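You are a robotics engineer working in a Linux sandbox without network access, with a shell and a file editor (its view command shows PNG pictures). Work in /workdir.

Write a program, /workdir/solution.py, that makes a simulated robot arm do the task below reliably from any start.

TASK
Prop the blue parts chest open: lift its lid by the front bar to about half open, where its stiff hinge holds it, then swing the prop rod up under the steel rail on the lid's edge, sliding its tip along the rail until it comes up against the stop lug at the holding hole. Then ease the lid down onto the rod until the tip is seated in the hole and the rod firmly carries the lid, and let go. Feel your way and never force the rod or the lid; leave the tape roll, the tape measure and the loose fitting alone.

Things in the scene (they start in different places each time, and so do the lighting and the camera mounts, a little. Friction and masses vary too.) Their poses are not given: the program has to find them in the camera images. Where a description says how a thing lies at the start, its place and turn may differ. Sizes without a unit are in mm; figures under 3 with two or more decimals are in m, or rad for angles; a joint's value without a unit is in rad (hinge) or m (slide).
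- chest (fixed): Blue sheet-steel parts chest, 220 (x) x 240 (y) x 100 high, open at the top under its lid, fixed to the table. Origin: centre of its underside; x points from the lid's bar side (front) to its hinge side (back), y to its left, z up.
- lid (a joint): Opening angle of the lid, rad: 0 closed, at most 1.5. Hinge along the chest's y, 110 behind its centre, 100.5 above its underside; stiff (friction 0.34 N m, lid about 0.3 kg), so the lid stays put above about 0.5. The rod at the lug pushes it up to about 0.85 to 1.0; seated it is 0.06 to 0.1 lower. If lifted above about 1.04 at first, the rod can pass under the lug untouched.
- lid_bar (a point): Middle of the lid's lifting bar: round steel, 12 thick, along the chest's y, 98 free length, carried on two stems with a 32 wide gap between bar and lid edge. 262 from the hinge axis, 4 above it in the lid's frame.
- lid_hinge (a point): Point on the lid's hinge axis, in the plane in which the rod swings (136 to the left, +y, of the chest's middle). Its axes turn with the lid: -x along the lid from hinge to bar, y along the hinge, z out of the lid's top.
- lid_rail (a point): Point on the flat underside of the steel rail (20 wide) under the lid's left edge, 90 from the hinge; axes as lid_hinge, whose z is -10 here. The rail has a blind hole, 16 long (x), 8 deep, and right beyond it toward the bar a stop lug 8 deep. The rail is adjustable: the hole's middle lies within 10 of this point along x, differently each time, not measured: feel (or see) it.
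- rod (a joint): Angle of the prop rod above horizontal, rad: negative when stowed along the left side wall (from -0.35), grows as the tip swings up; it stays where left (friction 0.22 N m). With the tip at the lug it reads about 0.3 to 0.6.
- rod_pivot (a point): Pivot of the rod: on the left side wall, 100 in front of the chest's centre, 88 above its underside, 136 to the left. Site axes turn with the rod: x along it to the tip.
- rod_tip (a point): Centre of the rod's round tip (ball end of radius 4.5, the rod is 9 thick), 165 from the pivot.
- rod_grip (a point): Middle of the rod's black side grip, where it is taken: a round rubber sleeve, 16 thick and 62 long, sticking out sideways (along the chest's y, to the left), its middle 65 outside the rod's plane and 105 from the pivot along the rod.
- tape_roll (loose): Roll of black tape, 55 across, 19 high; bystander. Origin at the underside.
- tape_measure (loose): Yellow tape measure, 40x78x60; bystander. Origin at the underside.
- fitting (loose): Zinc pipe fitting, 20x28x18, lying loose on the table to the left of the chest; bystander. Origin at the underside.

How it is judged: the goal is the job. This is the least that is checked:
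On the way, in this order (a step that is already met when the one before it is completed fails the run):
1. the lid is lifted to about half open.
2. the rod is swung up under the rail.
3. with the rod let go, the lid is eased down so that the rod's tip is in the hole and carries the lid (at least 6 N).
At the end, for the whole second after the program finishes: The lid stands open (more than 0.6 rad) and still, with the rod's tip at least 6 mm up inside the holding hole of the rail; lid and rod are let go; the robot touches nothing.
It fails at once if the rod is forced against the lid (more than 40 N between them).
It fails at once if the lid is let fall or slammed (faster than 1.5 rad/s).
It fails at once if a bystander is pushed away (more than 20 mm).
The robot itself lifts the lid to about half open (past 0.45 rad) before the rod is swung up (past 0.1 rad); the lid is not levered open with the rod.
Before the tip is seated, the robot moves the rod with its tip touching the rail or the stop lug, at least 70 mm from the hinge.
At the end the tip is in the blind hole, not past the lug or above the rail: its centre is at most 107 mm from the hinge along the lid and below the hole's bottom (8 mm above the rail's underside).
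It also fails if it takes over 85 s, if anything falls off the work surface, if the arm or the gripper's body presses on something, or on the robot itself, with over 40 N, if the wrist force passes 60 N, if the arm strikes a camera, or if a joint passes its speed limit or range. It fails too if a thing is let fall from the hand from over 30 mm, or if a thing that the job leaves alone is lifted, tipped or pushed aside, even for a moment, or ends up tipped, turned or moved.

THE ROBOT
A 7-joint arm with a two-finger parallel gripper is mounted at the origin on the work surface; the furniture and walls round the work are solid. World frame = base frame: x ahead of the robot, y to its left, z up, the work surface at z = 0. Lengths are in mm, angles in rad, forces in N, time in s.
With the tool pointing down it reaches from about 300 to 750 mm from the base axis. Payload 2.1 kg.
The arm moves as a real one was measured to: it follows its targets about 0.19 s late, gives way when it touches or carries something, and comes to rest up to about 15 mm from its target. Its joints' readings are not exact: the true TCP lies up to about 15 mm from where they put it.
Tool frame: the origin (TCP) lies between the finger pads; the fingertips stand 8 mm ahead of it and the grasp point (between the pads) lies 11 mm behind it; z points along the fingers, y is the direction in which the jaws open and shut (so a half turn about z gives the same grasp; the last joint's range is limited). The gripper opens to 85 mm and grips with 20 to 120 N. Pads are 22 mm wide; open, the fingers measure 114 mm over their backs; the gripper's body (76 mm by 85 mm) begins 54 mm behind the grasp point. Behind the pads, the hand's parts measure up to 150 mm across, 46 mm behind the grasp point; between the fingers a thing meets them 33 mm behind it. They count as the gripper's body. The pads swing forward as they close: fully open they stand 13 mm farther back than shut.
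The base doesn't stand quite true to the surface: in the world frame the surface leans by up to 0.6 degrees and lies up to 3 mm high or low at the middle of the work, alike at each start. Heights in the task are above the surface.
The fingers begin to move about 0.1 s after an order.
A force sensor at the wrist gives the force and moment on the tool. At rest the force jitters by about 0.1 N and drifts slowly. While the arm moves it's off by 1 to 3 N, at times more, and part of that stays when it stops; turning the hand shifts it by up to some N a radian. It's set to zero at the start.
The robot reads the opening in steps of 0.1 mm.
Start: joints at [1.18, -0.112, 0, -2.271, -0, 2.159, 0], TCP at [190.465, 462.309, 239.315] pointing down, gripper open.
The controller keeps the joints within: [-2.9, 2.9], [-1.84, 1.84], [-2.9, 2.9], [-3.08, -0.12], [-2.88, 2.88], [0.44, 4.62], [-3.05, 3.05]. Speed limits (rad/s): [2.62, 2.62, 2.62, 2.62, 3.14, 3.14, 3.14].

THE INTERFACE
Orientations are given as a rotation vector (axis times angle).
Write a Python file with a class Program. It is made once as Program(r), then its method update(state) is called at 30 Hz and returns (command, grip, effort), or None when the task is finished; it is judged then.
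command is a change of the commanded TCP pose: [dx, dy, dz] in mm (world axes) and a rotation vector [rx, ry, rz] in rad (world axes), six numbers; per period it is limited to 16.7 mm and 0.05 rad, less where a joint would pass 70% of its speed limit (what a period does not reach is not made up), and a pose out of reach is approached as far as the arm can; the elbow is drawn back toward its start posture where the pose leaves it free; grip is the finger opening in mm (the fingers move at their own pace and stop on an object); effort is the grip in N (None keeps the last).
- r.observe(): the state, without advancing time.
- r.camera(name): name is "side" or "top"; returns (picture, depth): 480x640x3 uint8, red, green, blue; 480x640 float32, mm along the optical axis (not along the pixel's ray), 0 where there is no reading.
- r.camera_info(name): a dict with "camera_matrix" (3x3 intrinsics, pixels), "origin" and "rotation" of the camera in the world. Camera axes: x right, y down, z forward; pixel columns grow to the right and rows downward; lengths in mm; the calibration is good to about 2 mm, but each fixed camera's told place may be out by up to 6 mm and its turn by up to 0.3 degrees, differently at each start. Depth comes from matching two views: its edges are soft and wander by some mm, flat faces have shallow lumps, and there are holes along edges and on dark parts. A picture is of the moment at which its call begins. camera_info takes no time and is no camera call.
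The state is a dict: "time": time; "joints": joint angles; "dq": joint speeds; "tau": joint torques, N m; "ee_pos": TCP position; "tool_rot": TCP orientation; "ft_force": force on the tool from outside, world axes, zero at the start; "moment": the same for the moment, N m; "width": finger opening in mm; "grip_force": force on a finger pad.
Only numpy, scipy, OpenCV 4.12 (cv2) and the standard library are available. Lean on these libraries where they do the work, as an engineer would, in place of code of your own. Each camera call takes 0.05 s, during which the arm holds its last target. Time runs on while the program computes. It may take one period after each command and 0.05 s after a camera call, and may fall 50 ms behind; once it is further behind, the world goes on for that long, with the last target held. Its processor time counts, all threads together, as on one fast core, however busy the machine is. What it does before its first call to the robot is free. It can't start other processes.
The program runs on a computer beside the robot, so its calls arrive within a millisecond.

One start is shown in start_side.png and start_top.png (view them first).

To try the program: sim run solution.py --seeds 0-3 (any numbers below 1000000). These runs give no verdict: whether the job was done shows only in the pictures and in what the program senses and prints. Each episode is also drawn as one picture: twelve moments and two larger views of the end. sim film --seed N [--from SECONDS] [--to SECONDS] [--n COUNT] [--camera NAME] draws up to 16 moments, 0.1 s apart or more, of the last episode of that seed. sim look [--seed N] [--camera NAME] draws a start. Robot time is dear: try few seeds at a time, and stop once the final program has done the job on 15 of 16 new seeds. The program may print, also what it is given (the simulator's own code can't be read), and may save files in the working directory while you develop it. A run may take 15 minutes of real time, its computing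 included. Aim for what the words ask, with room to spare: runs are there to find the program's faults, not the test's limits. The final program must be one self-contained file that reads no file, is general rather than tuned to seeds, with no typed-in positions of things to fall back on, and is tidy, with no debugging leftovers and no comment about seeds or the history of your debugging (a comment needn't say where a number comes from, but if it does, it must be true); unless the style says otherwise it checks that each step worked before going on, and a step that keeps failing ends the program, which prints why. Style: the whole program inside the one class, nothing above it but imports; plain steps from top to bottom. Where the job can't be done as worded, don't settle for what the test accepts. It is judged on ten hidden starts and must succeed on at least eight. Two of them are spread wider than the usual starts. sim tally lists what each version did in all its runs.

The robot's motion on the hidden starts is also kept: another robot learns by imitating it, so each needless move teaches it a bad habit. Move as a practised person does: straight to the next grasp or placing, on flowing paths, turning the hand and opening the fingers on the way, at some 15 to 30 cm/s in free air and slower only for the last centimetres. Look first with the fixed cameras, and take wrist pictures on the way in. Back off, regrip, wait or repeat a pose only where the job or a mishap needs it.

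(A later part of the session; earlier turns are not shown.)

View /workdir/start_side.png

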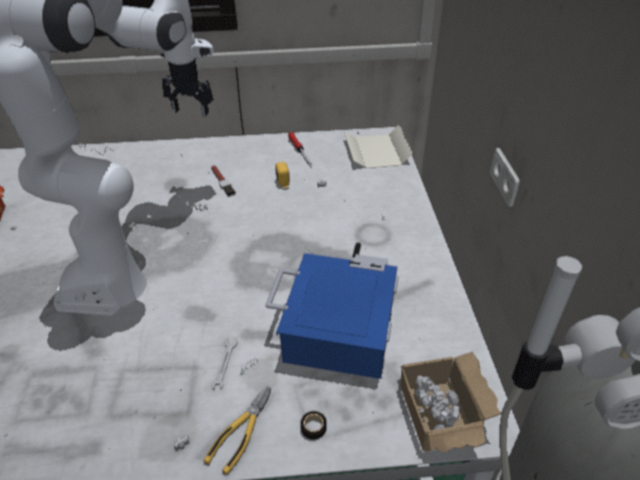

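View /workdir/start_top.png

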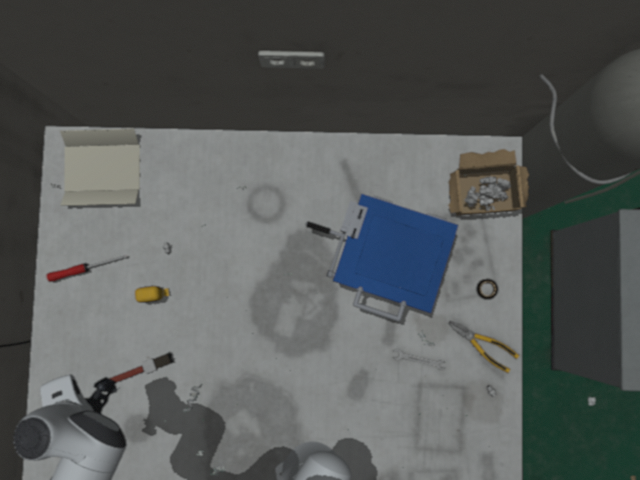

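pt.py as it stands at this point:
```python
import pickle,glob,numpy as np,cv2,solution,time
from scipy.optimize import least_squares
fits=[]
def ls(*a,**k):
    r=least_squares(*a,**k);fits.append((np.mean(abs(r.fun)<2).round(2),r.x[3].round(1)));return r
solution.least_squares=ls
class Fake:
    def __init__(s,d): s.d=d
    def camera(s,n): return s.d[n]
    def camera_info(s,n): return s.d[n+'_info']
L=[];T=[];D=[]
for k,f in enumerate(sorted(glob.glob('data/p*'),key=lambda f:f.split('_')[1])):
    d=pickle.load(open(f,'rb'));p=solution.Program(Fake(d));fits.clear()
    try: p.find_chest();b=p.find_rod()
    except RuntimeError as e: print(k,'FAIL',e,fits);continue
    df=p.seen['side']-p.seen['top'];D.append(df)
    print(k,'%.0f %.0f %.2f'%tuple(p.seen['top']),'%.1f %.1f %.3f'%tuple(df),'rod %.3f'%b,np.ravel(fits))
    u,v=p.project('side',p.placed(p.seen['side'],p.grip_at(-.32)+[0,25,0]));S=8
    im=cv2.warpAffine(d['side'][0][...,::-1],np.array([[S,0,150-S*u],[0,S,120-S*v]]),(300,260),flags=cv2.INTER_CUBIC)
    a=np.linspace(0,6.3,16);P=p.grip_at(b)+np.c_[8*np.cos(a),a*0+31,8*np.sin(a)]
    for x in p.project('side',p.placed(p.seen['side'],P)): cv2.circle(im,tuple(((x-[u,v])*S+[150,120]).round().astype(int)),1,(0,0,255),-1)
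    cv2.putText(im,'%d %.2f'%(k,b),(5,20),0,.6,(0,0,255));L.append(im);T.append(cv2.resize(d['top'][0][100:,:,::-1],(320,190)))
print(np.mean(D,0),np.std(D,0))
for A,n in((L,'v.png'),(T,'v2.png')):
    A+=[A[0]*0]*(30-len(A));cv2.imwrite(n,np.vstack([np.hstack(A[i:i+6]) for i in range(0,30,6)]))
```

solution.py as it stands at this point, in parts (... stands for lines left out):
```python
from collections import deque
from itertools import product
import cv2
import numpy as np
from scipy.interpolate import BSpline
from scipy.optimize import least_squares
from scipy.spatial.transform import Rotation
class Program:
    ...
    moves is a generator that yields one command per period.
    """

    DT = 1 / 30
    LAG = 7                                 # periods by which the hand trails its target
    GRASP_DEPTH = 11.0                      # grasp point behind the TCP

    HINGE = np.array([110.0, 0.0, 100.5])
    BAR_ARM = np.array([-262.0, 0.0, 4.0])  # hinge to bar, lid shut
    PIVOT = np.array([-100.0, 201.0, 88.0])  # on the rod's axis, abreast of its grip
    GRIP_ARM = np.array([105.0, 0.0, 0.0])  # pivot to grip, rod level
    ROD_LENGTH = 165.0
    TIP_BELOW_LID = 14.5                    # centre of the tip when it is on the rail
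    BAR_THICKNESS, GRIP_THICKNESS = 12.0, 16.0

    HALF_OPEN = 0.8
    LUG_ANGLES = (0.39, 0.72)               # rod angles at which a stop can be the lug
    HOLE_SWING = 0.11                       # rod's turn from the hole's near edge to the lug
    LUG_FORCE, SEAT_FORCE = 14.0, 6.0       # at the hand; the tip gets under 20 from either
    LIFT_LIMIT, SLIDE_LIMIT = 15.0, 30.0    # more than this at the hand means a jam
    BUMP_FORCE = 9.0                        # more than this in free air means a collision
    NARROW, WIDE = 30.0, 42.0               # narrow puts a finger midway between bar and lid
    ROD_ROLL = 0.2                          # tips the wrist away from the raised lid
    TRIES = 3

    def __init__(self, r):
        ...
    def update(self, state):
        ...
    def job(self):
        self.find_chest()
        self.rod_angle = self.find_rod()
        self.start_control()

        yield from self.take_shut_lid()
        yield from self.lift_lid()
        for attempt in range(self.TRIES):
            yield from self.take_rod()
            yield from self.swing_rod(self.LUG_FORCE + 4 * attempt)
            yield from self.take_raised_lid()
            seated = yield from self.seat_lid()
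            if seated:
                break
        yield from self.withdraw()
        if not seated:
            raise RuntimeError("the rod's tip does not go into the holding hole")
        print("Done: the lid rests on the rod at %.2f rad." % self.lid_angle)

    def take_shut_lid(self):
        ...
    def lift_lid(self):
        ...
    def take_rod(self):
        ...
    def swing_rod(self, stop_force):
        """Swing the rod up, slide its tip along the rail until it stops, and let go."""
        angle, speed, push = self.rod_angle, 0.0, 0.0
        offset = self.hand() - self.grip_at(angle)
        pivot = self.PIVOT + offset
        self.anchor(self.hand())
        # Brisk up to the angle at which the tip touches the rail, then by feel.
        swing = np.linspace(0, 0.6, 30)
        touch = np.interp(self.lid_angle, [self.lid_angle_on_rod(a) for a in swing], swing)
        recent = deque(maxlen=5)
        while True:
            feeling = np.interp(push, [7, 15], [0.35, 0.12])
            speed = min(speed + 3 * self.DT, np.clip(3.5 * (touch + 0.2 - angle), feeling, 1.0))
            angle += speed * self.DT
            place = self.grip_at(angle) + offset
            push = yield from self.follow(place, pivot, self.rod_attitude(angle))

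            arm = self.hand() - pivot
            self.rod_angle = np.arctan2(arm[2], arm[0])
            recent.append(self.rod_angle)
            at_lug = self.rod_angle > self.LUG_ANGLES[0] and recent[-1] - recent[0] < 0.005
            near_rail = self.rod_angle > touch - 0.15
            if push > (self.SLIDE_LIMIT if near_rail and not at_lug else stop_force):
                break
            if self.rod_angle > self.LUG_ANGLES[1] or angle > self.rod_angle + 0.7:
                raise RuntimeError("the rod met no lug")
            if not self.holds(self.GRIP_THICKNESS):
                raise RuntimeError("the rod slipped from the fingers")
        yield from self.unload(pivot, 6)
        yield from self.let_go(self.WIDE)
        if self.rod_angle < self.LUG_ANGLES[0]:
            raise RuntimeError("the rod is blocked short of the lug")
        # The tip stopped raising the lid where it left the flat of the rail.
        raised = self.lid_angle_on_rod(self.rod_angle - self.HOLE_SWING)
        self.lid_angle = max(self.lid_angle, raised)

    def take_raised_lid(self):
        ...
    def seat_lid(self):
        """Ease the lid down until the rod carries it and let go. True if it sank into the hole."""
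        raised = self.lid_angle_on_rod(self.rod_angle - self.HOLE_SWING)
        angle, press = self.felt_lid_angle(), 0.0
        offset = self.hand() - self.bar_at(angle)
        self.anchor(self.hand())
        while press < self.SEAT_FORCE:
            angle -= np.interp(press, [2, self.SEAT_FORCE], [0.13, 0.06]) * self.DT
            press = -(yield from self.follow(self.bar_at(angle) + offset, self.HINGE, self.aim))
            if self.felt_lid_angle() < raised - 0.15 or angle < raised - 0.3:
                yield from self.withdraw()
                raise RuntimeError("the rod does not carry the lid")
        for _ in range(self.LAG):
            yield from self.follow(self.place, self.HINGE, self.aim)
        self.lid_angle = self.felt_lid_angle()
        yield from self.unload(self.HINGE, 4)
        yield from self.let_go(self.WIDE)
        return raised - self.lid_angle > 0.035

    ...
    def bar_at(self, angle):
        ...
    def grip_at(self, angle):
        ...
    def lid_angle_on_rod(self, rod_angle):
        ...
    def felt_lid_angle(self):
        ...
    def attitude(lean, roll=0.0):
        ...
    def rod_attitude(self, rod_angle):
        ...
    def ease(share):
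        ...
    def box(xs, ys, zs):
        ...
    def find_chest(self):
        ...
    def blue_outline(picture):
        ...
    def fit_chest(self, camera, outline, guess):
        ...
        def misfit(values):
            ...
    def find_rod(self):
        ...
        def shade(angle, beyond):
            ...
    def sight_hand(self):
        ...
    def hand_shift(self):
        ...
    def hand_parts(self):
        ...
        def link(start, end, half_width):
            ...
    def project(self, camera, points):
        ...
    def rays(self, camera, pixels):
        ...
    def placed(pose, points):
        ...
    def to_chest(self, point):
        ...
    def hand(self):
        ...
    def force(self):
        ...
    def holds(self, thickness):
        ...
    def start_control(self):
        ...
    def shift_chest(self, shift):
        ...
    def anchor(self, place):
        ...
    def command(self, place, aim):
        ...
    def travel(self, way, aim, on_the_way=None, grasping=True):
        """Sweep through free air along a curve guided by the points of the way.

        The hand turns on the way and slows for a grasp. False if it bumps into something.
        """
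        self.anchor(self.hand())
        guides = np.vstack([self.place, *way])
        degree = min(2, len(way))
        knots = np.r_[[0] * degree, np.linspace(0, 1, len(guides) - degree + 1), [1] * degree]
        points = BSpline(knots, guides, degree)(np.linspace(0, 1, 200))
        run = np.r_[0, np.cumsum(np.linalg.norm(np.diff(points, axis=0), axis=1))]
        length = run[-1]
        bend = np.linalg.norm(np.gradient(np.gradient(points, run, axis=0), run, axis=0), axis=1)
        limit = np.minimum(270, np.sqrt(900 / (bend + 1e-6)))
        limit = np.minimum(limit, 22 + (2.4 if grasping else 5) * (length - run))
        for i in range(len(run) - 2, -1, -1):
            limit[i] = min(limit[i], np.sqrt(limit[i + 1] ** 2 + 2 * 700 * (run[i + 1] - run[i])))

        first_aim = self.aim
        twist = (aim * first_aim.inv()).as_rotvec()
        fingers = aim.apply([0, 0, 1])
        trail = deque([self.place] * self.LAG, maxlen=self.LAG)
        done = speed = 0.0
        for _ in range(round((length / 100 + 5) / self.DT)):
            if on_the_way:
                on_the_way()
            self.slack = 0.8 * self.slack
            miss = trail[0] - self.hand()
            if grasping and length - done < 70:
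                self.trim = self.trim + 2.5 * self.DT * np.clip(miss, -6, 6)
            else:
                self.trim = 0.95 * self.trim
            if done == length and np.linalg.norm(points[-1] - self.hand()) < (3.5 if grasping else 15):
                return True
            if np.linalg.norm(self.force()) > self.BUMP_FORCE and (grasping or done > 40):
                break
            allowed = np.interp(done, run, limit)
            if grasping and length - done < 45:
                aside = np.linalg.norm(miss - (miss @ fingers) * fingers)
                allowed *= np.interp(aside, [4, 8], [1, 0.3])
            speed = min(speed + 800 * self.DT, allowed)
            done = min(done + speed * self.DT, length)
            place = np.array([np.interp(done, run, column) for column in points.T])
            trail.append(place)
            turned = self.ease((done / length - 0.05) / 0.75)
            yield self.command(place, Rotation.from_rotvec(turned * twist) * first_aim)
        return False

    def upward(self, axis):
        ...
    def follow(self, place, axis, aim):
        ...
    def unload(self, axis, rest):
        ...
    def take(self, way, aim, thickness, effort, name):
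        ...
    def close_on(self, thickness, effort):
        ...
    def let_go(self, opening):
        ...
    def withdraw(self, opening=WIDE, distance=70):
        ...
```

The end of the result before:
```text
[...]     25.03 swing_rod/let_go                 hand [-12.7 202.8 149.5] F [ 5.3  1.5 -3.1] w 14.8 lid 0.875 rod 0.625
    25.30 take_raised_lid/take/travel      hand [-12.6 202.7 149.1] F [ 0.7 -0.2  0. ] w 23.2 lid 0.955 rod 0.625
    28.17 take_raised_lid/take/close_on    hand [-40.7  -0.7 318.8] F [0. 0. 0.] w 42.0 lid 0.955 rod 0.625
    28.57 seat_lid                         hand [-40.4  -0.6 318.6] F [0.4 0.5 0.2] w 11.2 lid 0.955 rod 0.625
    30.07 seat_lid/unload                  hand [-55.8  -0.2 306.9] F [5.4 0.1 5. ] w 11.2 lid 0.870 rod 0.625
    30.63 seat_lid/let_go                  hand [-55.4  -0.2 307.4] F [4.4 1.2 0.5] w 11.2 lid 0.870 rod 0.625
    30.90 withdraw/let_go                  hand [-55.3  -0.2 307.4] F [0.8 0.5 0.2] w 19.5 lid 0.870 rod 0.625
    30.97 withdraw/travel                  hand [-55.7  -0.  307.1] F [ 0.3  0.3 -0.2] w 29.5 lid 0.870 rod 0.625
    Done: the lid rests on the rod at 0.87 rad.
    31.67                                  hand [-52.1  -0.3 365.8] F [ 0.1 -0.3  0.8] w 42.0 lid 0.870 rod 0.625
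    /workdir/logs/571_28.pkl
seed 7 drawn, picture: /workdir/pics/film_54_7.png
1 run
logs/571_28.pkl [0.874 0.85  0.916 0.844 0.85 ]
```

```bash
cd /workdir; python3 - <<'E'
s=open('/workdir/solution.py').read()
def rep(a,b):
    global s
    assert s.count(a)==1,a
    s=s.replace(a,b)
rep("""            seated = yield from self.seat_lid()
            if seated:
                break
        yield from self.withdraw()
        if not seated:
            raise RuntimeError("the rod's tip does not go into the holding hole")
        print("Done: the lid rests on the rod at %.2f rad." % self.lid_angle)
""","""            sunk = yield from self.seat_lid()
            if sunk > self.SEAT_DROP:
                break
        yield from self.withdraw()
        if sunk <= self.SEAT_DROP:
            raise RuntimeError("the rod's tip does not go into the holding hole")
        print("Done: the lid sank %.3f rad onto the rod (at %.2f) and stands at %.2f rad."
              % (sunk, self.rod_angle, self.lid_angle))
""")
rep("let go. True if it sank into the hole.","let go. Returns how far it sank.")
rep("return raised - self.lid_angle > 0.035","return raised - self.lid_angle")
rep("    LUG_FORCE, SEAT_FORCE =","    SEAT_DROP = 0.035                       # the lid sinks this far only with the tip in the hole\n    LUG_FORCE, SEAT_FORCE =")
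rep("# at the hand; the tip gets under 20 from either","# pushes at the hand that mean a firm stop")
rep("    PIVOT = np.array([-100.0, 201.0, 88.0])  # on","    PIVOT = np.array([-100.0, 201, 88])     # on")
rep("    BAR_ARM = np.array([-262.0, 0.0, 4.0])  #","    BAR_ARM = np.array([-262.0, 0, 4])      #")
rep("    GRIP_ARM = np.array([105.0, 0.0, 0.0])  #","    GRIP_ARM = np.array([105.0, 0, 0])      #")
rep("HINGE = np.array([110.0, 0.0, 100.5])","HINGE = np.array([110.0, 0, 100.5])")
rep("""        self.anchor(self.hand())
        guides""","""        self.anchor(self.hand())
        guides""")
rep("""        first_aim = self.aim
""","""        # Near a grasp the trim takes up the error that joint friction leaves.
        first_aim = self.aim
""")
open('/workdir/solution.py','w').write(s)
E
cat solution.py; awk 'length>100' solution.py; sim run solution.py --seeds 100-103
```

```text
from collections import deque
from itertools import product

import cv2
import numpy as np
from scipy.interpolate import BSpline
from scipy.optimize import least_squares
from scipy.spatial.transform import Rotation


class Program:
    """Props the chest open: lift the lid, swing the rod to its lug, seat the lid on it.

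    Units are mm, rad, N and s. Places are in the chest's frame (x toward the hinge,
    y left, z up), and the hand's place is that of its grasp point. Every step that
    moves is a generator that yields one command per period.
    """

    DT = 1 / 30
    LAG = 7                                 # periods by which the hand trails its target
    GRASP_DEPTH = 11.0                      # grasp point behind the TCP

    HINGE = np.array([110.0, 0, 100.5])
    BAR_ARM = np.array([-262.0, 0, 4])      # hinge to bar, lid shut
    PIVOT = np.array([-100.0, 201, 88])     # on the rod's axis, abreast of its grip
    GRIP_ARM = np.array([105.0, 0, 0])      # pivot to grip, rod level
    ROD_LENGTH = 165.0
    TIP_BELOW_LID = 14.5                    # centre of the tip when it is on the rail
    BAR_THICKNESS, GRIP_THICKNESS = 12.0, 16.0

    HALF_OPEN = 0.8
    LUG_ANGLES = (0.39, 0.72)               # rod angles at which a stop can be the lug
    HOLE_SWING = 0.11                       # rod's turn from the hole's near edge to the lug
    SEAT_DROP = 0.035                       # the lid sinks this far only with the tip in the hole
    LUG_FORCE, SEAT_FORCE = 14.0, 6.0       # pushes at the hand that mean a firm stop
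    LIFT_LIMIT, SLIDE_LIMIT = 15.0, 30.0    # more than this at the hand means a jam
    BUMP_FORCE = 9.0                        # more than this in free air means a collision
    NARROW, WIDE = 30.0, 42.0               # narrow puts a finger midway between bar and lid
    ROD_ROLL = 0.2                          # tips the wrist away from the raised lid
    TRIES = 3

    def __init__(self, r):
        self.r = r
        self.forces = deque(maxlen=3)
        self.steps = self.job()

    def update(self, state):
        self.state = state
        self.forces.append(state["ft_force"])
        try:
            return next(self.steps, None)
        except RuntimeError as why:
            print("Stopped:", why)
            return None

    # ------------------------------------------------------------------ the job

    def job(self):
        self.find_chest()
        self.rod_angle = self.find_rod()
        self.start_control()

        yield from self.take_shut_lid()
        yield from self.lift_lid()
        for attempt in range(self.TRIES):
            yield from self.take_rod()
            yield from self.swing_rod(self.LUG_FORCE + 4 * attempt)
            yield from self.take_raised_lid()
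            sunk = yield from self.seat_lid()
            if sunk > self.SEAT_DROP:
                break
        yield from self.withdraw()
        if sunk <= self.SEAT_DROP:
            raise RuntimeError("the rod's tip does not go into the holding hole")
        print("Done: the lid sank %.3f rad onto the rod (at %.2f) and stands at %.2f rad."
              % (sunk, self.rod_angle, self.lid_angle))

    def take_shut_lid(self):
        """Come down on the bar with one finger in the gap behind it."""
        bar, up = self.bar_at(0), np.array([0, 0, 1.0])
        for attempt in range(self.TRIES):
            self.opening, self.hand_seen = self.NARROW, False
            way = [bar + 170 * up, bar + 30 * up, bar] if attempt == 0 else [bar + 60 * up, bar]
            arrived = yield from self.travel(way, self.attitude(0), on_the_way=self.sight_hand)
            if arrived and (yield from self.close_on(self.BAR_THICKNESS, 20)):
                self.shift_chest(self.hand() - bar)
                self.anchor(bar)
                return
            yield from self.withdraw(self.NARROW, 100)
        raise RuntimeError("could not grasp the bar of the shut lid")

    def lift_lid(self):
        """Carry the bar round the hinge to half open and let go."""
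        goal = self.HALF_OPEN + 0.06        # the loaded arm stops short of its target
        for angle in goal * self.ease(np.arange(1, 60 + self.LAG) / 60):
            push = yield from self.follow(self.bar_at(angle), self.HINGE, self.aim)
            if abs(push) > self.LIFT_LIMIT:
                raise RuntimeError("the lid resists being lifted")
        self.lid_angle = self.felt_lid_angle()
        if not self.holds(self.BAR_THICKNESS) or abs(self.lid_angle - self.HALF_OPEN) > 0.12:
            raise RuntimeError("the lid did not come up to half open")
        yield from self.let_go(self.WIDE)

    def take_rod(self):
        """Go over the lid's left edge and down beside it to the rod's grip."""
        aim = self.rod_attitude(self.rod_angle)
        grip, back = self.grip_at(self.rod_angle), aim.apply([0, 0, -1])
        top = self.hand() + [0, 0, 65]
        way = [top, [top[0] + 20, grip[1] + 25, top[2]], grip + 110 * back, grip]
        yield from self.take(way, aim, self.GRIP_THICKNESS, 30, "the rod's grip")

    def swing_rod(self, stop_force):
        """Swing the rod up, slide its tip along the rail until it stops, and let go."""
        angle, speed, push = self.rod_angle, 0.0, 0.0
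        offset = self.hand() - self.grip_at(angle)
        pivot = self.PIVOT + offset
        self.anchor(self.hand())
        # Brisk up to the angle at which the tip touches the rail, then by feel.
        swing = np.linspace(0, 0.6, 30)
        touch = np.interp(self.lid_angle, [self.lid_angle_on_rod(a) for a in swing], swing)
        recent = deque(maxlen=5)
        while True:
            feeling = np.interp(push, [7, 15], [0.35, 0.12])
            speed = min(speed + 3 * self.DT, np.clip(3.5 * (touch + 0.2 - angle), feeling, 1.0))
            angle += speed * self.DT
            place = self.grip_at(angle) + offset
            push = yield from self.follow(place, pivot, self.rod_attitude(angle))

            arm = self.hand() - pivot
            self.rod_angle = np.arctan2(arm[2], arm[0])
            recent.append(self.rod_angle)
            at_lug = self.rod_angle > self.LUG_ANGLES[0] and recent[-1] - recent[0] < 0.005
            near_rail = self.rod_angle > touch - 0.15
            if push > (self.SLIDE_LIMIT if near_rail and not at_lug else stop_force):
                break
            if self.rod_angle > self.LUG_ANGLES[1] or angle > self.rod_angle + 0.7:
                raise RuntimeError("the rod met no lug")
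            if not self.holds(self.GRIP_THICKNESS):
                raise RuntimeError("the rod slipped from the fingers")
        yield from self.unload(pivot, 6)
        yield from self.let_go(self.WIDE)
        if self.rod_angle < self.LUG_ANGLES[0]:
            raise RuntimeError("the rod is blocked short of the lug")
        # The tip stopped raising the lid where it left the flat of the rail.
        raised = self.lid_angle_on_rod(self.rod_angle - self.HOLE_SWING)
        self.lid_angle = max(self.lid_angle, raised)

    def take_raised_lid(self):
        """Go back up beside the lid and come down on its bar."""
        bar, here = self.bar_at(self.lid_angle), self.hand()
        top = bar + [0, 0, 70]
        way = [here + self.aim.apply([0, 0, -70]), [top[0] - 10, here[1] + 25, top[2]], top, bar]
        yield from self.take(way, self.attitude(0), self.BAR_THICKNESS, 20, "the raised lid's bar")

    def seat_lid(self):
        """Ease the lid down until the rod carries it and let go. Returns how far it sank."""
        raised = self.lid_angle_on_rod(self.rod_angle - self.HOLE_SWING)
        angle, press = self.felt_lid_angle(), 0.0
        offset = self.hand() - self.bar_at(angle)
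        self.anchor(self.hand())
        while press < self.SEAT_FORCE:
            angle -= np.interp(press, [2, self.SEAT_FORCE], [0.13, 0.06]) * self.DT
            press = -(yield from self.follow(self.bar_at(angle) + offset, self.HINGE, self.aim))
            if self.felt_lid_angle() < raised - 0.15 or angle < raised - 0.3:
                yield from self.withdraw()
                raise RuntimeError("the rod does not carry the lid")
        for _ in range(self.LAG):
            yield from self.follow(self.place, self.HINGE, self.aim)
        self.lid_angle = self.felt_lid_angle()
        yield from self.unload(self.HINGE, 4)
        yield from self.let_go(self.WIDE)
        return raised - self.lid_angle

    # ------------------------------------------------------------------ geometry

    def bar_at(self, angle):
        return self.HINGE + Rotation.from_euler("y", angle).apply(self.BAR_ARM)

    def grip_at(self, angle):
        return self.PIVOT + Rotation.from_euler("y", -angle).apply(self.GRIP_ARM)

    def lid_angle_on_rod(self, rod_angle):
        """The lid's angle when the flat of its rail lies on the rod's tip."""
        x, _, z = self.PIVOT - self.HINGE + self.ROD_LENGTH * np.array(
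            [np.cos(rod_angle), 0, np.sin(rod_angle)])
        return np.arctan2(z, -x) + np.arcsin(self.TIP_BELOW_LID / np.hypot(x, z))

    def felt_lid_angle(self):
        """The raised lid's angle from where the jaws, which centre the bar in x, hold it."""
        reach = (self.HINGE[0] - self.hand()[0]) / np.linalg.norm(self.BAR_ARM)
        return np.arccos(np.clip(reach, -1, 1)) - np.arctan2(self.BAR_ARM[2], -self.BAR_ARM[0])

    @staticmethod
    def attitude(lean, roll=0.0):
        """Hand down with the jaws along x; fingers leaning toward +x and rolled toward -y."""
        down = Rotation.from_matrix([[0, 1, 0], [1, 0, 0], [0, 0, -1]])
        return Rotation.from_euler("xy", [-roll, -lean]) * down

    def rod_attitude(self, rod_angle):
        """The hand turns with the rod along the rail, and leans sooner for a far grip."""
        reach = np.linalg.norm((self.origin + self.heading.apply(self.grip_at(0)))[:2])
        lean = max(np.interp(rod_angle, [0.25, 0.62], [0, 0.4]),
                   np.interp(reach, [680, 790], [0, 0.35]))
        return self.attitude(lean, self.ROD_ROLL)

    @staticmethod
    def ease(share):
        share = np.clip(share, 0, 1)
        return share * share * (3 - 2 * share)

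    @staticmethod
    def box(xs, ys, zs):
        return np.array(list(product(xs, ys, zs)), float)

    # ------------------------------------------------------------------ seeing

    def find_chest(self):
        """Fit the shut chest's outline in both pictures."""
        self.cameras = {name: self.r.camera_info(name) for name in ("top", "side")}
        self.pictures = {name: self.r.camera(name)[0] for name in self.cameras}
        outlines = {name: self.blue_outline(picture) for name, picture in self.pictures.items()}

        top = self.cameras["top"]
        rays = self.rays("top", outlines["top"])
        lid = top["origin"] + rays * (self.HINGE[2] - top["origin"][2]) / rays[:, 2:]
        corners = cv2.boxPoints(cv2.minAreaRect(lid[:, :2].astype(np.float32)))
        centre = corners.mean(axis=0)
        depth_side = min(corners[1] - corners[0], corners[2] - corners[1], key=np.linalg.norm)
        depth_side = depth_side * np.sign(depth_side @ centre)    # the bar faces the robot
        guess = [*centre, np.arctan2(depth_side[1], depth_side[0])]

        self.seen = {name: self.fit_chest(name, outlines[name], guess) for name in outlines}
        if np.any(np.abs(self.seen["top"] - self.seen["side"]) > [40, 40, 0.1]):
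            raise RuntimeError("the cameras disagree about where the chest is")
        x, y, yaw = (self.seen["top"] + self.seen["side"]) / 2
        self.origin, self.heading = np.array([x, y, 0.0]), Rotation.from_euler("z", yaw)

    @staticmethod
    def blue_outline(picture):
        picture = cv2.GaussianBlur(picture.astype(np.float32), (3, 3), 0.6)
        sample = picture[::8, ::8].reshape(-1, 3)
        white = np.median(sample[sample[:, 1] >= np.percentile(sample[:, 1], 70)], axis=0)
        red, green, blue = cv2.split(picture / white)
        mask = ((blue - red > 0.08 * (blue + red) + 0.02) & (blue > green)).astype(np.uint8)
        mask = cv2.morphologyEx(mask, cv2.MORPH_OPEN, np.ones((3, 3), np.uint8))
        contours = cv2.findContours(mask, cv2.RETR_EXTERNAL, cv2.CHAIN_APPROX_NONE)[0]
        if not any(cv2.contourArea(contour) > 3000 for contour in contours):
            raise RuntimeError("no blue chest in sight")
        return max(contours, key=cv2.contourArea)[:, 0].astype(float)

    def fit_chest(self, camera, outline, guess):
        """The chest's (x, y, yaw) whose silhouette runs along the outline."""
        corners = np.vstack([self.box((-114, 110), (-124, 124), (100.5, 108.5)),
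                             self.box((-110, 110), (-120, 120), (0,))])

        def misfit(values):
            pixels = self.project(camera, self.placed(values[:3], corners))
            hull = pixels[cv2.convexHull(pixels.astype(np.float32), returnPoints=False)[:, 0]]
            edges = np.roll(hull, -1, axis=0) - hull
            normals = edges[:, ::-1] * [1, -1] / np.linalg.norm(edges, axis=1)[:, None]
            return (outline @ normals.T - (hull * normals).sum(axis=1)).max(axis=1) - values[3]

        fit = least_squares(misfit, [*guess, 0], loss="cauchy", x_scale=[1, 1, 0.01, 0.5])
        if np.mean(np.abs(fit.fun) < 2) < 0.5:
            raise RuntimeError("the blue thing in the %s picture is not the shut chest" % camera)
        return fit.x[:3]

    def find_rod(self):
        """The stowed rod's angle, from the end of its black grip in the side picture.

        A grip that is hidden behind the lid there lies low, and comes out as such.
        """
        brightness = self.pictures["side"].max(axis=2).astype(np.float32)

        def shade(angle, beyond):
            point = self.grip_at(angle) + [0, 31, 0] + beyond
            pixel = self.project("side", self.placed(self.seen["side"], point))
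            return cv2.getRectSubPix(brightness, (1, 1), tuple(pixel))[0, 0]

        angles = np.arange(-0.35, -0.15, 0.01)
        contrast = [shade(a, [0, 0, 12]) - shade(a, [0, 0, 2]) for a in angles]
        return angles[np.argmax(contrast)] if max(contrast) > 25 else angles[0]

    def sight_hand(self):
        """Once near the bar, see the hand and put the chest where it lies from the hand.

        This takes out the errors of both the camera's mount and the joints' readings,
        which together are wider than the gap behind the bar.
        """
        bar = self.bar_at(0)
        distance = np.linalg.norm(self.hand() - bar)
        if self.hand_seen or distance > 145:
            return
        if distance < 70:
            raise RuntimeError("the hand cannot be made out in the side picture")
        shift = self.hand_shift()
        if shift is None:
            return
        # The side camera leaves the distance along its ray open: the bar's known height
        # and the top camera settle that.
        side = self.placed(self.seen["side"], bar)
        ray = side - self.cameras["side"]["origin"]
        weights = np.array([1 / 7, 1 / 7, 1 / 3]) ** 2
        miss = self.placed(self.seen["top"], bar) - (side - shift)
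        along = (weights * ray) @ miss / ((weights * ray) @ ray)
        self.shift_chest(self.to_chest(side - shift + along * ray) - bar)
        self.hand_seen = True

    def hand_shift(self):
        """How far the side camera sees the hand from where the joints put it, or None."""
        state = self.r.observe()
        picture = self.r.camera("side")[0]
        tcp, turn = state["ee_pos"], Rotation.from_rotvec(state["tool_rot"])
        parts = [self.project("side", tcp + turn.apply(part)) for part in self.hand_parts()]
        wrist_row = self.project("side", tcp + turn.apply([0, 0, -110]))[1]
        low = np.array([np.vstack(parts)[:, 0].min() - 4, wrist_row]).astype(int)
        high = (np.vstack(parts).max(axis=0) + 5).astype(int)
        zoom, search = 3, 14
        if np.any(low < search) or np.any(high + search > picture.shape[1::-1]):
            return None

        model = np.zeros((high - low)[::-1] * zoom, np.float32)
        for part in parts:
            hull = cv2.convexHull(np.round((part - low + 0.5) * zoom - 0.5).astype(np.int32))
            cv2.fillConvexPoly(model, hull, 1.0)
        model = cv2.GaussianBlur(model, (0, 0), 0.8 * zoom)
        patch = picture[low[1] - search:high[1] + search, low[0] - search:high[0] + search]
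        brightness = patch.max(axis=2)
        black, white = np.percentile(brightness, [5, 90])
        darkness = np.interp((brightness - black) / (white - black + 1), [0.12, 0.48], [1, 0])
        darkness = cv2.resize(darkness.astype(np.float32), None, fx=zoom, fy=zoom)
        _, score, _, best = cv2.minMaxLoc(cv2.matchTemplate(darkness, model, cv2.TM_CCOEFF_NORMED))
        if score < 0.7:
            return None

        middle = tcp + turn.apply([0, 0, -60])
        pixel = self.project("side", middle)
        told, seen = self.rays("side", np.array([pixel, pixel + np.array(best) / zoom - search]))
        return (seen - told) * np.linalg.norm(middle - self.cameras["side"]["origin"])

    def hand_parts(self):
        """The gripper at its narrow opening, as convex point sets in the tool frame."""
        turns = np.linspace(0, 2 * np.pi, 12, endpoint=False)
        ring = np.c_[np.cos(turns), np.sin(turns)]

        def link(start, end, half_width):
            section = np.vstack([start + 5 * ring, end + 5 * ring])
            return np.array([[x, y, z] for x in (-half_width, half_width) for y, z in section])

        finger = [self.box((-11, 11), (17, 26), (-30, 6)),
                  link((22, -34), (40, -43), 13), link((40, -43), (59, -85), 13),
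                  link((59, -85), (30, -94), 10), link((14, -94), (23, -37), 18)]
        body = np.array([[x, y, z] for x, y in 38 * ring for z in (-165, -100)])
        body = np.vstack([body, self.box((-28, 28), (-20, 20), (-82,))])
        return [body] + finger + [part * [1, -1, 1] for part in finger]

    def project(self, camera, points):
        info = self.cameras[camera]
        local = Rotation.from_rotvec(info["rotation"]).inv().apply(points - info["origin"])
        pixels = local @ info["camera_matrix"].T
        return pixels[..., :2] / pixels[..., 2:]

    def rays(self, camera, pixels):
        info = self.cameras[camera]
        local = np.c_[pixels, np.ones(len(pixels))] @ np.linalg.inv(info["camera_matrix"]).T
        rays = Rotation.from_rotvec(info["rotation"]).apply(local)
        return rays / np.linalg.norm(rays, axis=1)[:, None]

    @staticmethod
    def placed(pose, points):
        """Chest points in the world, for a chest standing at pose = (x, y, yaw)."""
        return Rotation.from_euler("z", pose[2]).apply(points) + [pose[0], pose[1], 0]

    # ------------------------------------------------------------------ feeling

    def to_chest(self, point):
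        return self.heading.inv().apply(point - self.origin)

    def hand(self):
        turn = Rotation.from_rotvec(self.state["tool_rot"])
        return self.to_chest(self.state["ee_pos"] - turn.apply([0, 0, self.GRASP_DEPTH]))

    def force(self):
        return self.heading.inv().apply(np.mean(self.forces, axis=0) - self.force_zero)

    def holds(self, thickness):
        return abs(self.state["width"] - thickness) < 4

    # ------------------------------------------------------------------ moving

    def start_control(self):
        self.sent_tcp = self.state["ee_pos"].copy()
        self.sent_turn = Rotation.from_rotvec(self.state["tool_rot"])
        self.place, self.aim = self.hand(), self.heading.inv() * self.sent_turn
        self.trim = np.zeros(3)         # added to the place, against friction and loads
        self.slack = np.zeros(3)        # part of a chest correction not yet steered to
        self.force_zero = np.zeros(3)
        self.opening, self.effort = self.NARROW, 20

    def shift_chest(self, shift):
        """Correct the chest's place without a jump in the arm's target."""
        self.origin = self.origin + self.heading.apply(shift)
        self.slack = self.slack - shift

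    def anchor(self, place):
        """Go on from this place without a jump in the arm's target."""
        self.trim = self.trim + self.slack + self.place - place
        self.place, self.slack = place, np.zeros(3)

    def command(self, place, aim):
        self.place, self.aim = place, aim
        turn = self.heading * aim
        tcp = (self.origin + self.heading.apply(place + self.trim + self.slack)
               + turn.apply([0, 0, self.GRASP_DEPTH]))
        move, twist = tcp - self.sent_tcp, (turn * self.sent_turn.inv()).as_rotvec()
        move *= 16 / max(16, np.linalg.norm(move))
        twist *= 0.045 / max(0.045, np.linalg.norm(twist))
        self.sent_tcp = self.sent_tcp + move
        self.sent_turn = Rotation.from_rotvec(twist) * self.sent_turn
        return np.r_[move, twist], self.opening, self.effort

    def travel(self, way, aim, on_the_way=None, grasping=True):
        """Sweep through free air along a curve guided by the points of the way.

        The hand turns on the way and slows for a grasp. False if it bumps into something.
        """
        self.anchor(self.hand())
        guides = np.vstack([self.place, *way])
        degree = min(2, len(way))
        knots = np.r_[[0] * degree, np.linspace(0, 1, len(guides) - degree + 1), [1] * degree]
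        points = BSpline(knots, guides, degree)(np.linspace(0, 1, 200))
        run = np.r_[0, np.cumsum(np.linalg.norm(np.diff(points, axis=0), axis=1))]
        length = run[-1]
        bend = np.linalg.norm(np.gradient(np.gradient(points, run, axis=0), run, axis=0), axis=1)
        limit = np.minimum(270, np.sqrt(900 / (bend + 1e-6)))
        limit = np.minimum(limit, 22 + (2.4 if grasping else 5) * (length - run))
        for i in range(len(run) - 2, -1, -1):
            limit[i] = min(limit[i], np.sqrt(limit[i + 1] ** 2 + 2 * 700 * (run[i + 1] - run[i])))

        # Near a grasp the trim takes up the error that joint friction leaves.
        first_aim = self.aim
        twist = (aim * first_aim.inv()).as_rotvec()
        fingers = aim.apply([0, 0, 1])
        trail = deque([self.place] * self.LAG, maxlen=self.LAG)
        done = speed = 0.0
        for _ in range(round((length / 100 + 5) / self.DT)):
            if on_the_way:
                on_the_way()
            self.slack = 0.8 * self.slack
            miss = trail[0] - self.hand()
            if grasping and length - done < 70:
                self.trim = self.trim + 2.5 * self.DT * np.clip(miss, -6, 6)
            else:
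                self.trim = 0.95 * self.trim
            if done == length and np.linalg.norm(points[-1] - self.hand()) < (3.5 if grasping else 15):
                return True
            if np.linalg.norm(self.force()) > self.BUMP_FORCE and (grasping or done > 40):
                break
            allowed = np.interp(done, run, limit)
            if grasping and length - done < 45:
                aside = np.linalg.norm(miss - (miss @ fingers) * fingers)
                allowed *= np.interp(aside, [4, 8], [1, 0.3])
            speed = min(speed + 800 * self.DT, allowed)
            done = min(done + speed * self.DT, length)
            place = np.array([np.interp(done, run, column) for column in points.T])
            trail.append(place)
            turned = self.ease((done / length - 0.05) / 0.75)
            yield self.command(place, Rotation.from_rotvec(turned * twist) * first_aim)
        return False

    def upward(self, axis):
        """The way up along the hand's circle about an axis along y."""
        x, _, z = self.hand() - axis
        return np.array([-z, 0, x]) * np.sign(x) / np.hypot(x, z)

    def follow(self, place, axis, aim):
        """One period round an axis, giving way to side forces. Returns the upward push."""
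        force, upward = self.force(), self.upward(axis)
        self.trim = self.trim + 1.5 * self.DT * (force - (force @ upward) * upward)
        yield self.command(place, aim)
        return -self.force() @ upward

    def unload(self, axis, rest):
        """Take a push down to rest, so that nothing springs when the fingers open."""
        for _ in range(45):
            push = -self.force() @ self.upward(axis)
            if abs(push) < rest:
                return
            back = np.clip(5 * push, -60, 60) * self.DT * self.upward(axis)
            yield from self.follow(self.place - back, axis, self.aim)

    def take(self, way, aim, thickness, effort, name):
        """Travel to a round handle and grasp it, backing off for another go on a miss."""
        for _ in range(self.TRIES):
            arrived = yield from self.travel(way, aim)
            if arrived and (yield from self.close_on(thickness, effort)):
                return
            if np.linalg.norm(self.hand() - way[-1]) > 60:
                raise RuntimeError("something is in the way to " + name)
            yield from self.withdraw()
            way = way[-1:]
        raise RuntimeError("could not grasp " + name)

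    def close_on(self, thickness, effort):
        """Shut the fingers, centring the hand as they meet. True if they hold the thing."""
        self.force_zero = np.mean(self.forces, axis=0)
        self.opening, self.effort = 0, effort
        jaws = self.aim.apply([0, 1, 0])
        widths = deque(maxlen=3)
        for _ in range(45):
            self.trim = self.trim + 1.5 * self.DT * (self.force() @ jaws) * jaws
            yield self.command(self.place, self.aim)
            widths.append(self.state["width"])
            if widths[-1] < thickness + 4 and widths[0] - widths[-1] < 0.4:
                break
        return self.holds(thickness)

    def let_go(self, opening):
        """Open until the pads are free; they finish opening as the arm sets off."""
        self.opening = opening
        free = min(self.state["width"] + 6, opening - 3)
        for _ in range(45):
            if self.state["width"] > free:
                return
            yield self.command(self.place, self.aim)
        raise RuntimeError("the fingers do not open")

    def withdraw(self, opening=WIDE, distance=70):
        yield from self.let_go(opening)
        away = self.hand() + self.aim.apply([0, 0, -distance])
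        yield from self.travel([away], self.aim, grasping=False)
            if done == length and np.linalg.norm(points[-1] - self.hand()) < (3.5 if grasping else 15):
seed 100: ran (21.25 s)
  peaks (forces smoothed over 0.04 s; joint_speed as a share of its limit): {'wrist_N': 21.1, 'joint_speed': 0.27}
  printed:
    Done: the lid sank 0.078 rad onto the rod (at 0.48) and stands at 0.82 rad.
seed 101: ran (20.48 s)
  peaks (forces smoothed over 0.04 s; joint_speed as a share of its limit): {'wrist_N': 21.18, 'joint_speed': 0.35}
  printed:
    Done: the lid sank 0.070 rad onto the rod (at 0.46) and stands at 0.81 rad.
seed 102: ran (21.18 s)
  peaks (forces smoothed over 0.04 s; joint_speed as a share of its limit): {'wrist_N': 21.71, 'joint_speed': 0.29}
  printed:
    Done: the lid sank 0.076 rad onto the rod (at 0.47) and stands at 0.81 rad.
seed 103: ran (21.88 s)
  peaks (forces smoothed over 0.04 s; joint_speed as a share of its limit): {'wrist_N': 22.34, 'joint_speed': 0.45}
  printed:
    Done: the lid sank 0.088 rad onto the rod (at 0.58) and stands at 0.86 rad.
seed 100 drawn, picture: /workdir/pics/film_58_100.png
seed 101 drawn, picture: /workdir/pics/film_58_101.png
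seed 102 drawn, picture: /workdir/pics/film_58_102.png
seed 103 drawn, picture: /workdir/pics/film_58_103.png
4 run
```

```bash
cd /workdir; python3 - <<'E'
s=open('/workdir/solution.py').read()
def rep(a,b):
    global s
    assert s.count(a)==1,a
    s=s.replace(a,b)
rep('''side picture.

        A grip that is hidden behind the lid there lies low, and comes out as such.
        """''','''side picture."""''')
rep("""        return angles[np.argmax(contrast)] if max(contrast) > 25 else angles[0]
""","""        if max(contrast) < 12:
            raise RuntimeError("the rod's grip is not in sight")
        return angles[np.argmax(contrast)]
""")
rep("which together are wider than the gap behind the bar.","which together can exceed a finger's clearance in the gap behind the bar.")
rep("# rod's turn from the hole's near edge to the lug","# about how far the rod goes on once over the hole")
rep("""        # Near a grasp the trim takes up the error that joint friction leaves.
        first_aim""","""        first_aim""")
rep("""            if grasping and length - done < 70:
""","""            if grasping and length - done < 70:     # take up the error that joint friction leaves
""")
rep("""        done = speed = 0.0
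""","""        tolerance = 3.5 if grasping else 15
        done = speed = 0.0
""")
rep("< (3.5 if grasping else 15):","< tolerance:")
rep("""        limit = np.minimum(270""","""        limit = np.minimum(270""")
rep("""        bend = np.linalg""","""
        # Speed limit along the curve: cruising, bends, the last stretch, and braking for them.
        bend = np.linalg""")
open('/workdir/solution.py','w').write(s)
open('/workdir/tmpsol.py','w').write(s.replace("        if max(contrast) < 12","        print('C',int(max(contrast)))\n        if max(contrast) < 12"))
E
sed 's/,solution,time/,tmpsol as solution,time/' pt.py > pt2.py; python3 pt2.py | grep -e '^C' -e FAIL | sort -k2 -n | head -4; awk 'length>100' solution.py
sim run solution.py --seeds 200-203 | grep -v -e printed; sim run solution.py --seeds 204-207 | grep -v -e printed
```

```text
C 79
C 82
C 87
C 89
seed 200: ran (21.35 s)
  peaks (forces smoothed over 0.04 s; joint_speed as a share of its limit): {'wrist_N': 20.5, 'joint_speed': 0.28}
    Done: the lid sank 0.084 rad onto the rod (at 0.53) and stands at 0.84 rad.
seed 201: ran (21.35 s)
  peaks (forces smoothed over 0.04 s; joint_speed as a share of its limit): {'wrist_N': 23.03, 'joint_speed': 0.32}
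    Done: the lid sank 0.087 rad onto the rod (at 0.60) and stands at 0.86 rad.
seed 202: ran (21.48 s)
  peaks (forces smoothed over 0.04 s; joint_speed as a share of its limit): {'wrist_N': 22.13, 'joint_speed': 0.41}
    Done: the lid sank 0.085 rad onto the rod (at 0.53) and stands at 0.84 rad.
seed 203: ran (21.38 s)
  peaks (forces smoothed over 0.04 s; joint_speed as a share of its limit): {'wrist_N': 22.65, 'joint_speed': 0.33}
    Done: the lid sank 0.087 rad onto the rod (at 0.52) and stands at 0.84 rad.
seed 200 drawn, picture: /workdir/pics/film_62_200.png
seed 201 drawn, picture: /workdir/pics/film_62_201.png
seed 202 drawn, picture: /workdir/pics/film_62_202.png
seed 203 drawn, picture: /workdir/pics/film_62_203.png
4 run
seed 204: ran (21.28 s)
  peaks (forces smoothed over 0.04 s; joint_speed as a share of its limit): {'wrist_N': 20.31, 'joint_speed': 0.26}
    Done: the lid sank 0.084 rad onto the rod (at 0.62) and stands at 0.87 rad.
seed 205: ran (21.45 s)
  peaks (forces smoothed over 0.04 s; joint_speed as a share of its limit): {'wrist_N': 22.14, 'joint_speed': 0.32}
    Done: the lid sank 0.093 rad onto the rod (at 0.56) and stands at 0.85 rad.
seed 206: ran (20.92 s)
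  peaks (forces smoothed over 0.04 s; joint_speed as a share of its limit): {'wrist_N': 21.74, 'joint_speed': 0.35}
    Done: the lid sank 0.095 rad onto the rod (at 0.50) and stands at 0.82 rad.
seed 207: ran (20.68 s)
  peaks (forces smoothed over 0.04 s; joint_speed as a share of its limit): {'wrist_N': 21.41, 'joint_speed': 0.34}
    Done: the lid sank 0.087 rad onto the rod (at 0.49) and stands at 0.82 rad.
seed 204 drawn, picture: /workdir/pics/film_66_204.png
seed 205 drawn, picture: /workdir/pics/film_66_205.png
seed 206 drawn, picture: /workdir/pics/film_66_206.png
seed 207 drawn, picture: /workdir/pics/film_66_207.png
4 run
```

```bash
cd /workdir; sim run solution.py --seeds 208-211 | grep -v -e printed -e drawn; sim run solution.py --seeds 212-215 | grep -v -e printed -e drawn; python3 - <<'E'
import cv2,glob,numpy as np
L=[]
for s in range(200,216):
    im=cv2.imread(glob.glob(f'pics/film_*_{s}.png')[0])[675:,600:]
    c=cv2.resize(im[80:370,190:490],None,fx=1.55,fy=1.55,interpolation=cv2.INTER_CUBIC);cv2.putText(c,str(s),(5,20),0,.7,(0,0,255),2);L.append(c)
cv2.imwrite('v.png',np.vstack([np.hstack(L[i:i+4]) for i in range(0,16,4)]))
E
sim film --seed 202 --from 6 --to 21 --n 16 --camera top; sim tally | tail -20
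```

View /workdir/v.png

```text
seed 208: ran (20.38 s)
  peaks (forces smoothed over 0.04 s; joint_speed as a share of its limit): {'wrist_N': 21.1, 'joint_speed': 0.3}
    Done: the lid sank 0.096 rad onto the rod (at 0.50) and stands at 0.82 rad.
seed 209: ran (20.52 s)
  peaks (forces smoothed over 0.04 s; joint_speed as a share of its limit): {'wrist_N': 20.0, 'joint_speed': 0.27}
    Done: the lid sank 0.093 rad onto the rod (at 0.52) and stands at 0.83 rad.
seed 210: ran (21.42 s)
  peaks (forces smoothed over 0.04 s; joint_speed as a share of its limit): {'wrist_N': 23.47, 'joint_speed': 0.36}
    Done: the lid sank 0.088 rad onto the rod (at 0.56) and stands at 0.85 rad.
seed 211: ran (20.02 s)
  peaks (forces smoothed over 0.04 s; joint_speed as a share of its limit): {'wrist_N': 20.81, 'joint_speed': 0.33}
    Done: the lid sank 0.081 rad onto the rod (at 0.47) and stands at 0.81 rad.
4 run
seed 212: ran (21.25 s)
  peaks (forces smoothed over 0.04 s; joint_speed as a share of its limit): {'wrist_N': 22.56, 'joint_speed': 0.39}
    Done: the lid sank 0.096 rad onto the rod (at 0.48) and stands at 0.80 rad.
seed 213: ran (20.78 s)
  peaks (forces smoothed over 0.04 s; joint_speed as a share of its limit): {'wrist_N': 20.02, 'joint_speed': 0.27}
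    Done: the lid sank 0.073 rad onto the rod (at 0.47) and stands at 0.82 rad.
seed 214: ran (20.58 s)
  peaks (forces smoothed over 0.04 s; joint_speed as a share of its limit): {'wrist_N': 21.79, 'joint_speed': 0.38}
    Done: the lid sank 0.085 rad onto the rod (at 0.47) and stands at 0.80 rad.
seed 215: ran (21.88 s)
  peaks (forces smoothed over 0.04 s; joint_speed as a share of its limit): {'wrist_N': 23.34, 'joint_speed': 0.4}
    Done: the lid sank 0.091 rad onto the rod (at 0.56) and stands at 0.85 rad.
4 run
picture: /workdir/pics/part_0_202.png
version 1, probe.py: 6 runs, on seeds 0-5; peak wrist force 0 N, highest fall 0 mm, largest shift of a thing to be left alone 0 mm
version 2, probe2.py: 4 runs, on seeds 0-3; peak wrist force 1 N, highest fall 0 mm, largest shift of a thing to be left alone 0 mm
version 3, dev.py: 2 runs, on seeds 0-1; peak wrist force 28 N, highest fall 0 mm, largest shift of a thing to be left alone 0 mm
version 4, dev.py: 4 runs, on seeds 1-4; peak wrist force 23 N, highest fall 0 mm, largest shift of a thing to be left alone 0 mm
version 5, touch.py: 6 runs, on seeds 0-5; peak wrist force 10 N, highest fall 0 mm, largest shift of a thing to be left alone 0 mm
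version 6, probe.py: 24 runs, on seeds 6-29; peak wrist force 0 N, highest fall 0 mm, largest shift of a thing to be left alone 0 mm
version 7, dev.py: 4 runs, on seeds 6-9; peak wrist force 27 N, highest fall 0 mm, largest shift of a thing to be left alone 0 mm
version 8, dev.py: 3 runs, on seeds 9-11; peak wrist force 23 N, highest fall 0 mm, largest shift of a thing to be left alone 0 mm
version 9, fault.py: 1 runs, on seeds 7; peak wrist force 19 N, highest fall 0 mm, largest shift of a thing to be left alone 0 mm
version 10, solution.py: 4 runs, on seeds 100-103; peak wrist force 22 N, highest fall 0 mm, largest shift of a thing to be left alone 0 mm
version 11, solution.py as it stands: 16 runs, on seeds 200-215; peak wrist force 24 N, highest fall 0 mm, largest shift of a thing to be left alone 0 mm
```

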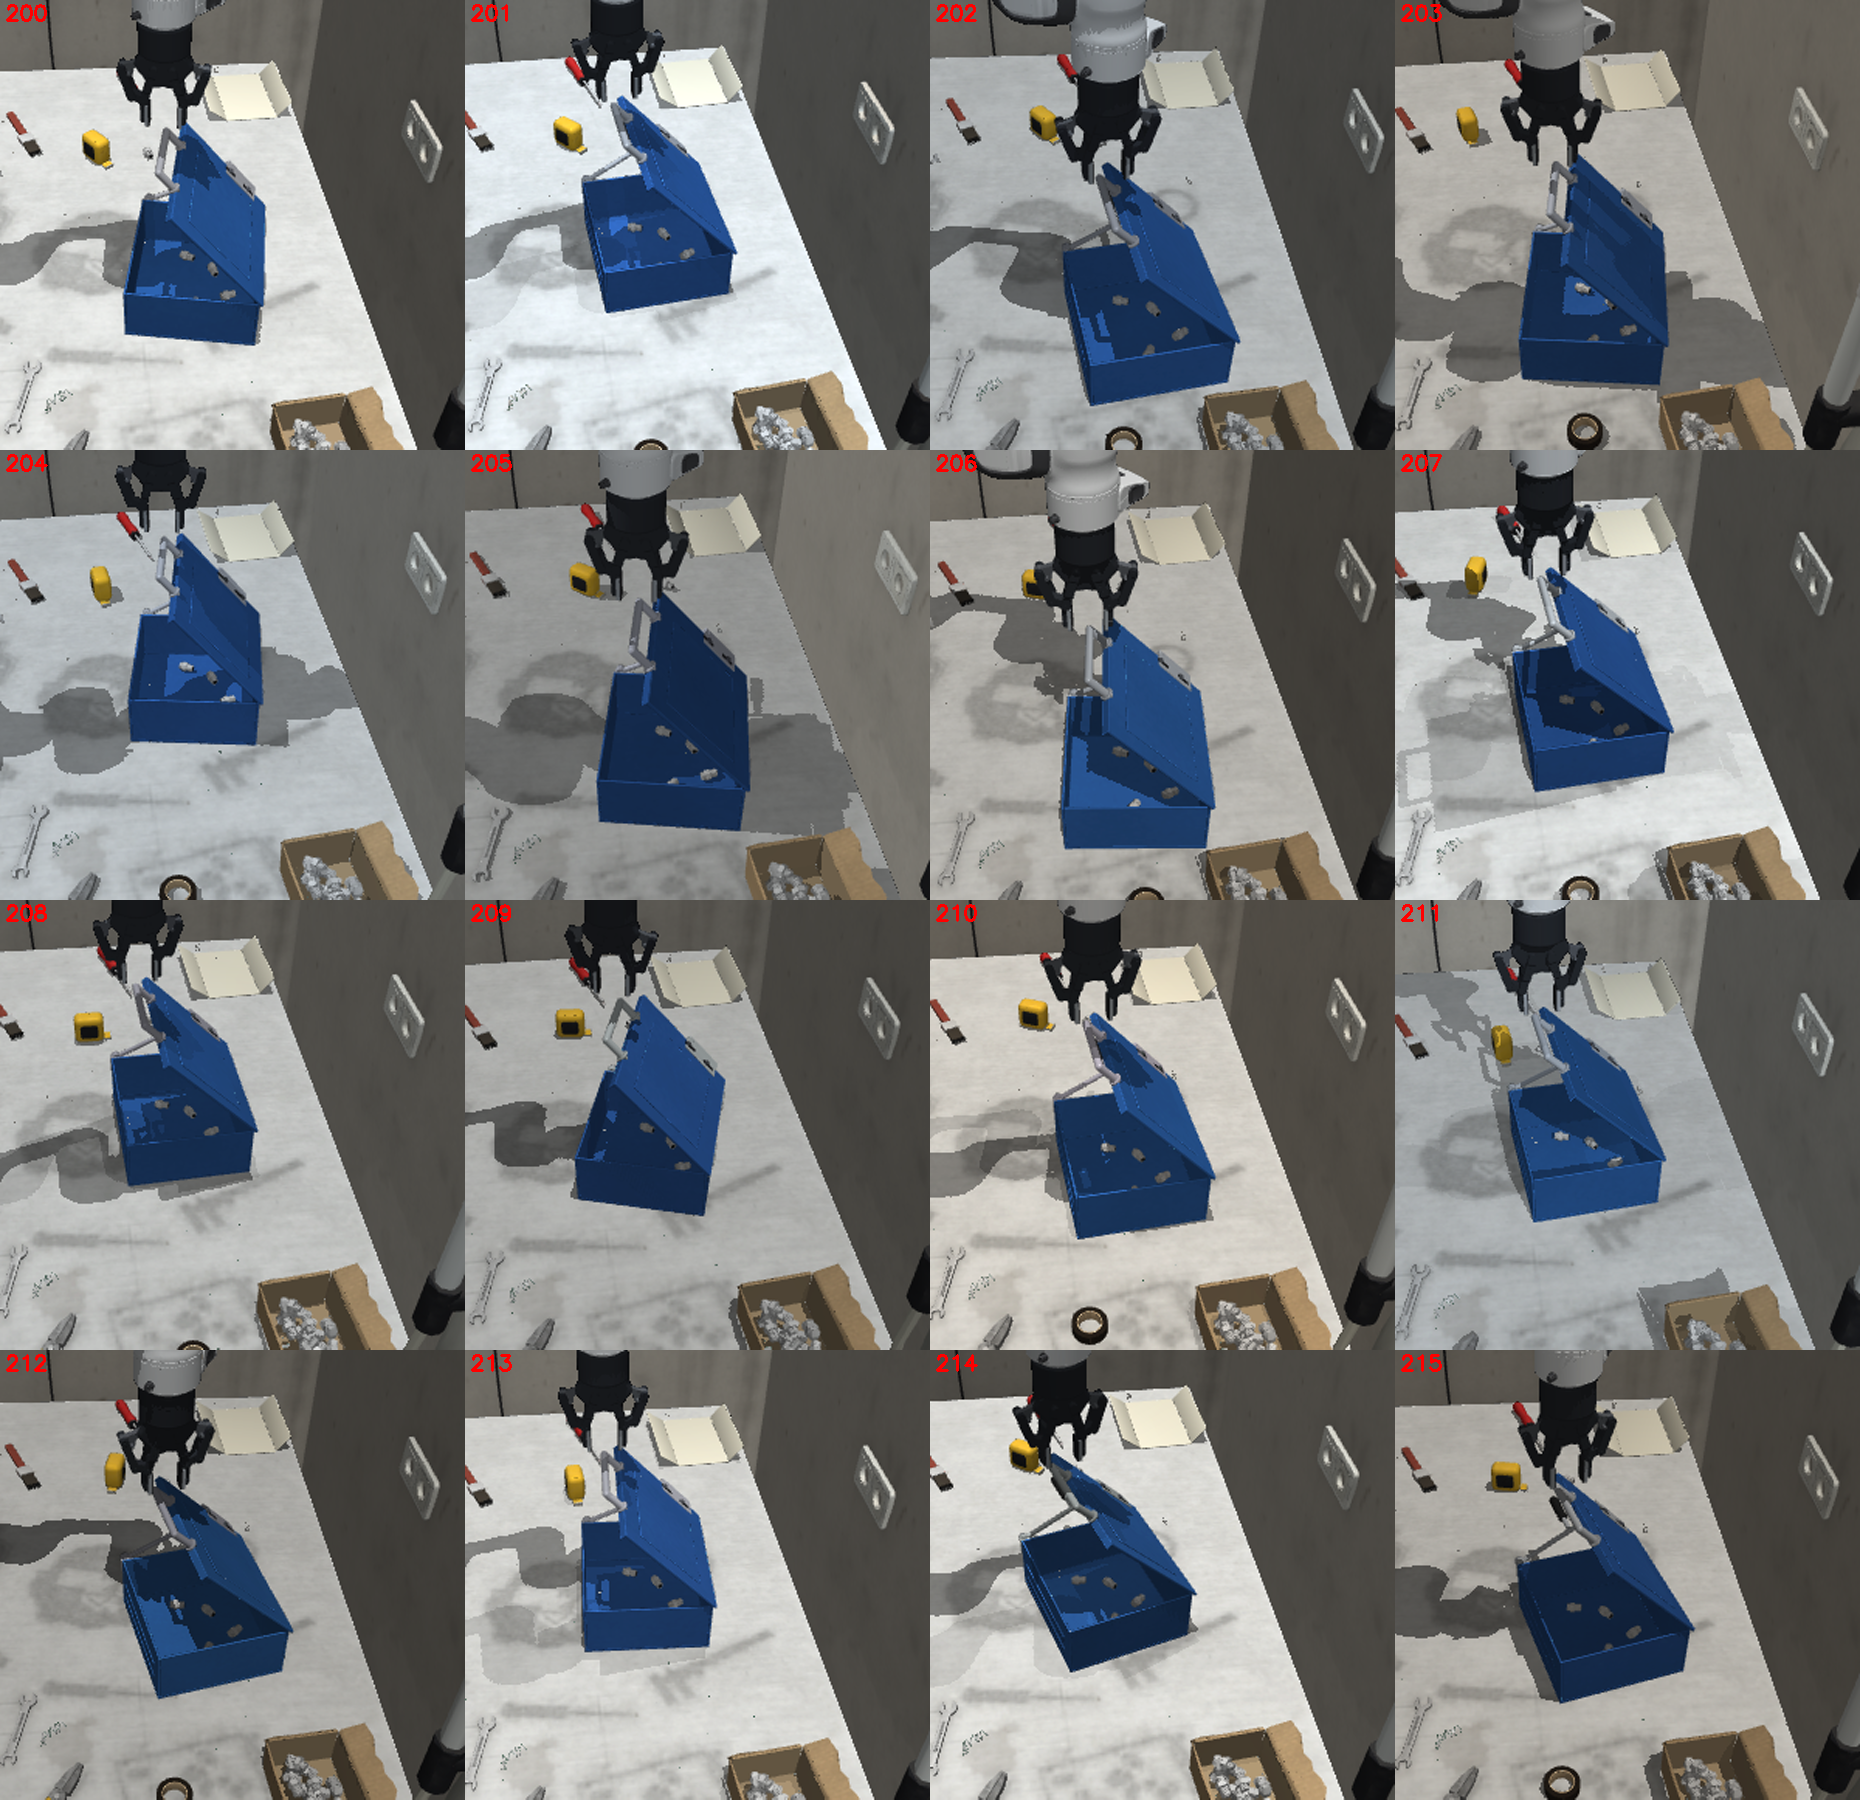

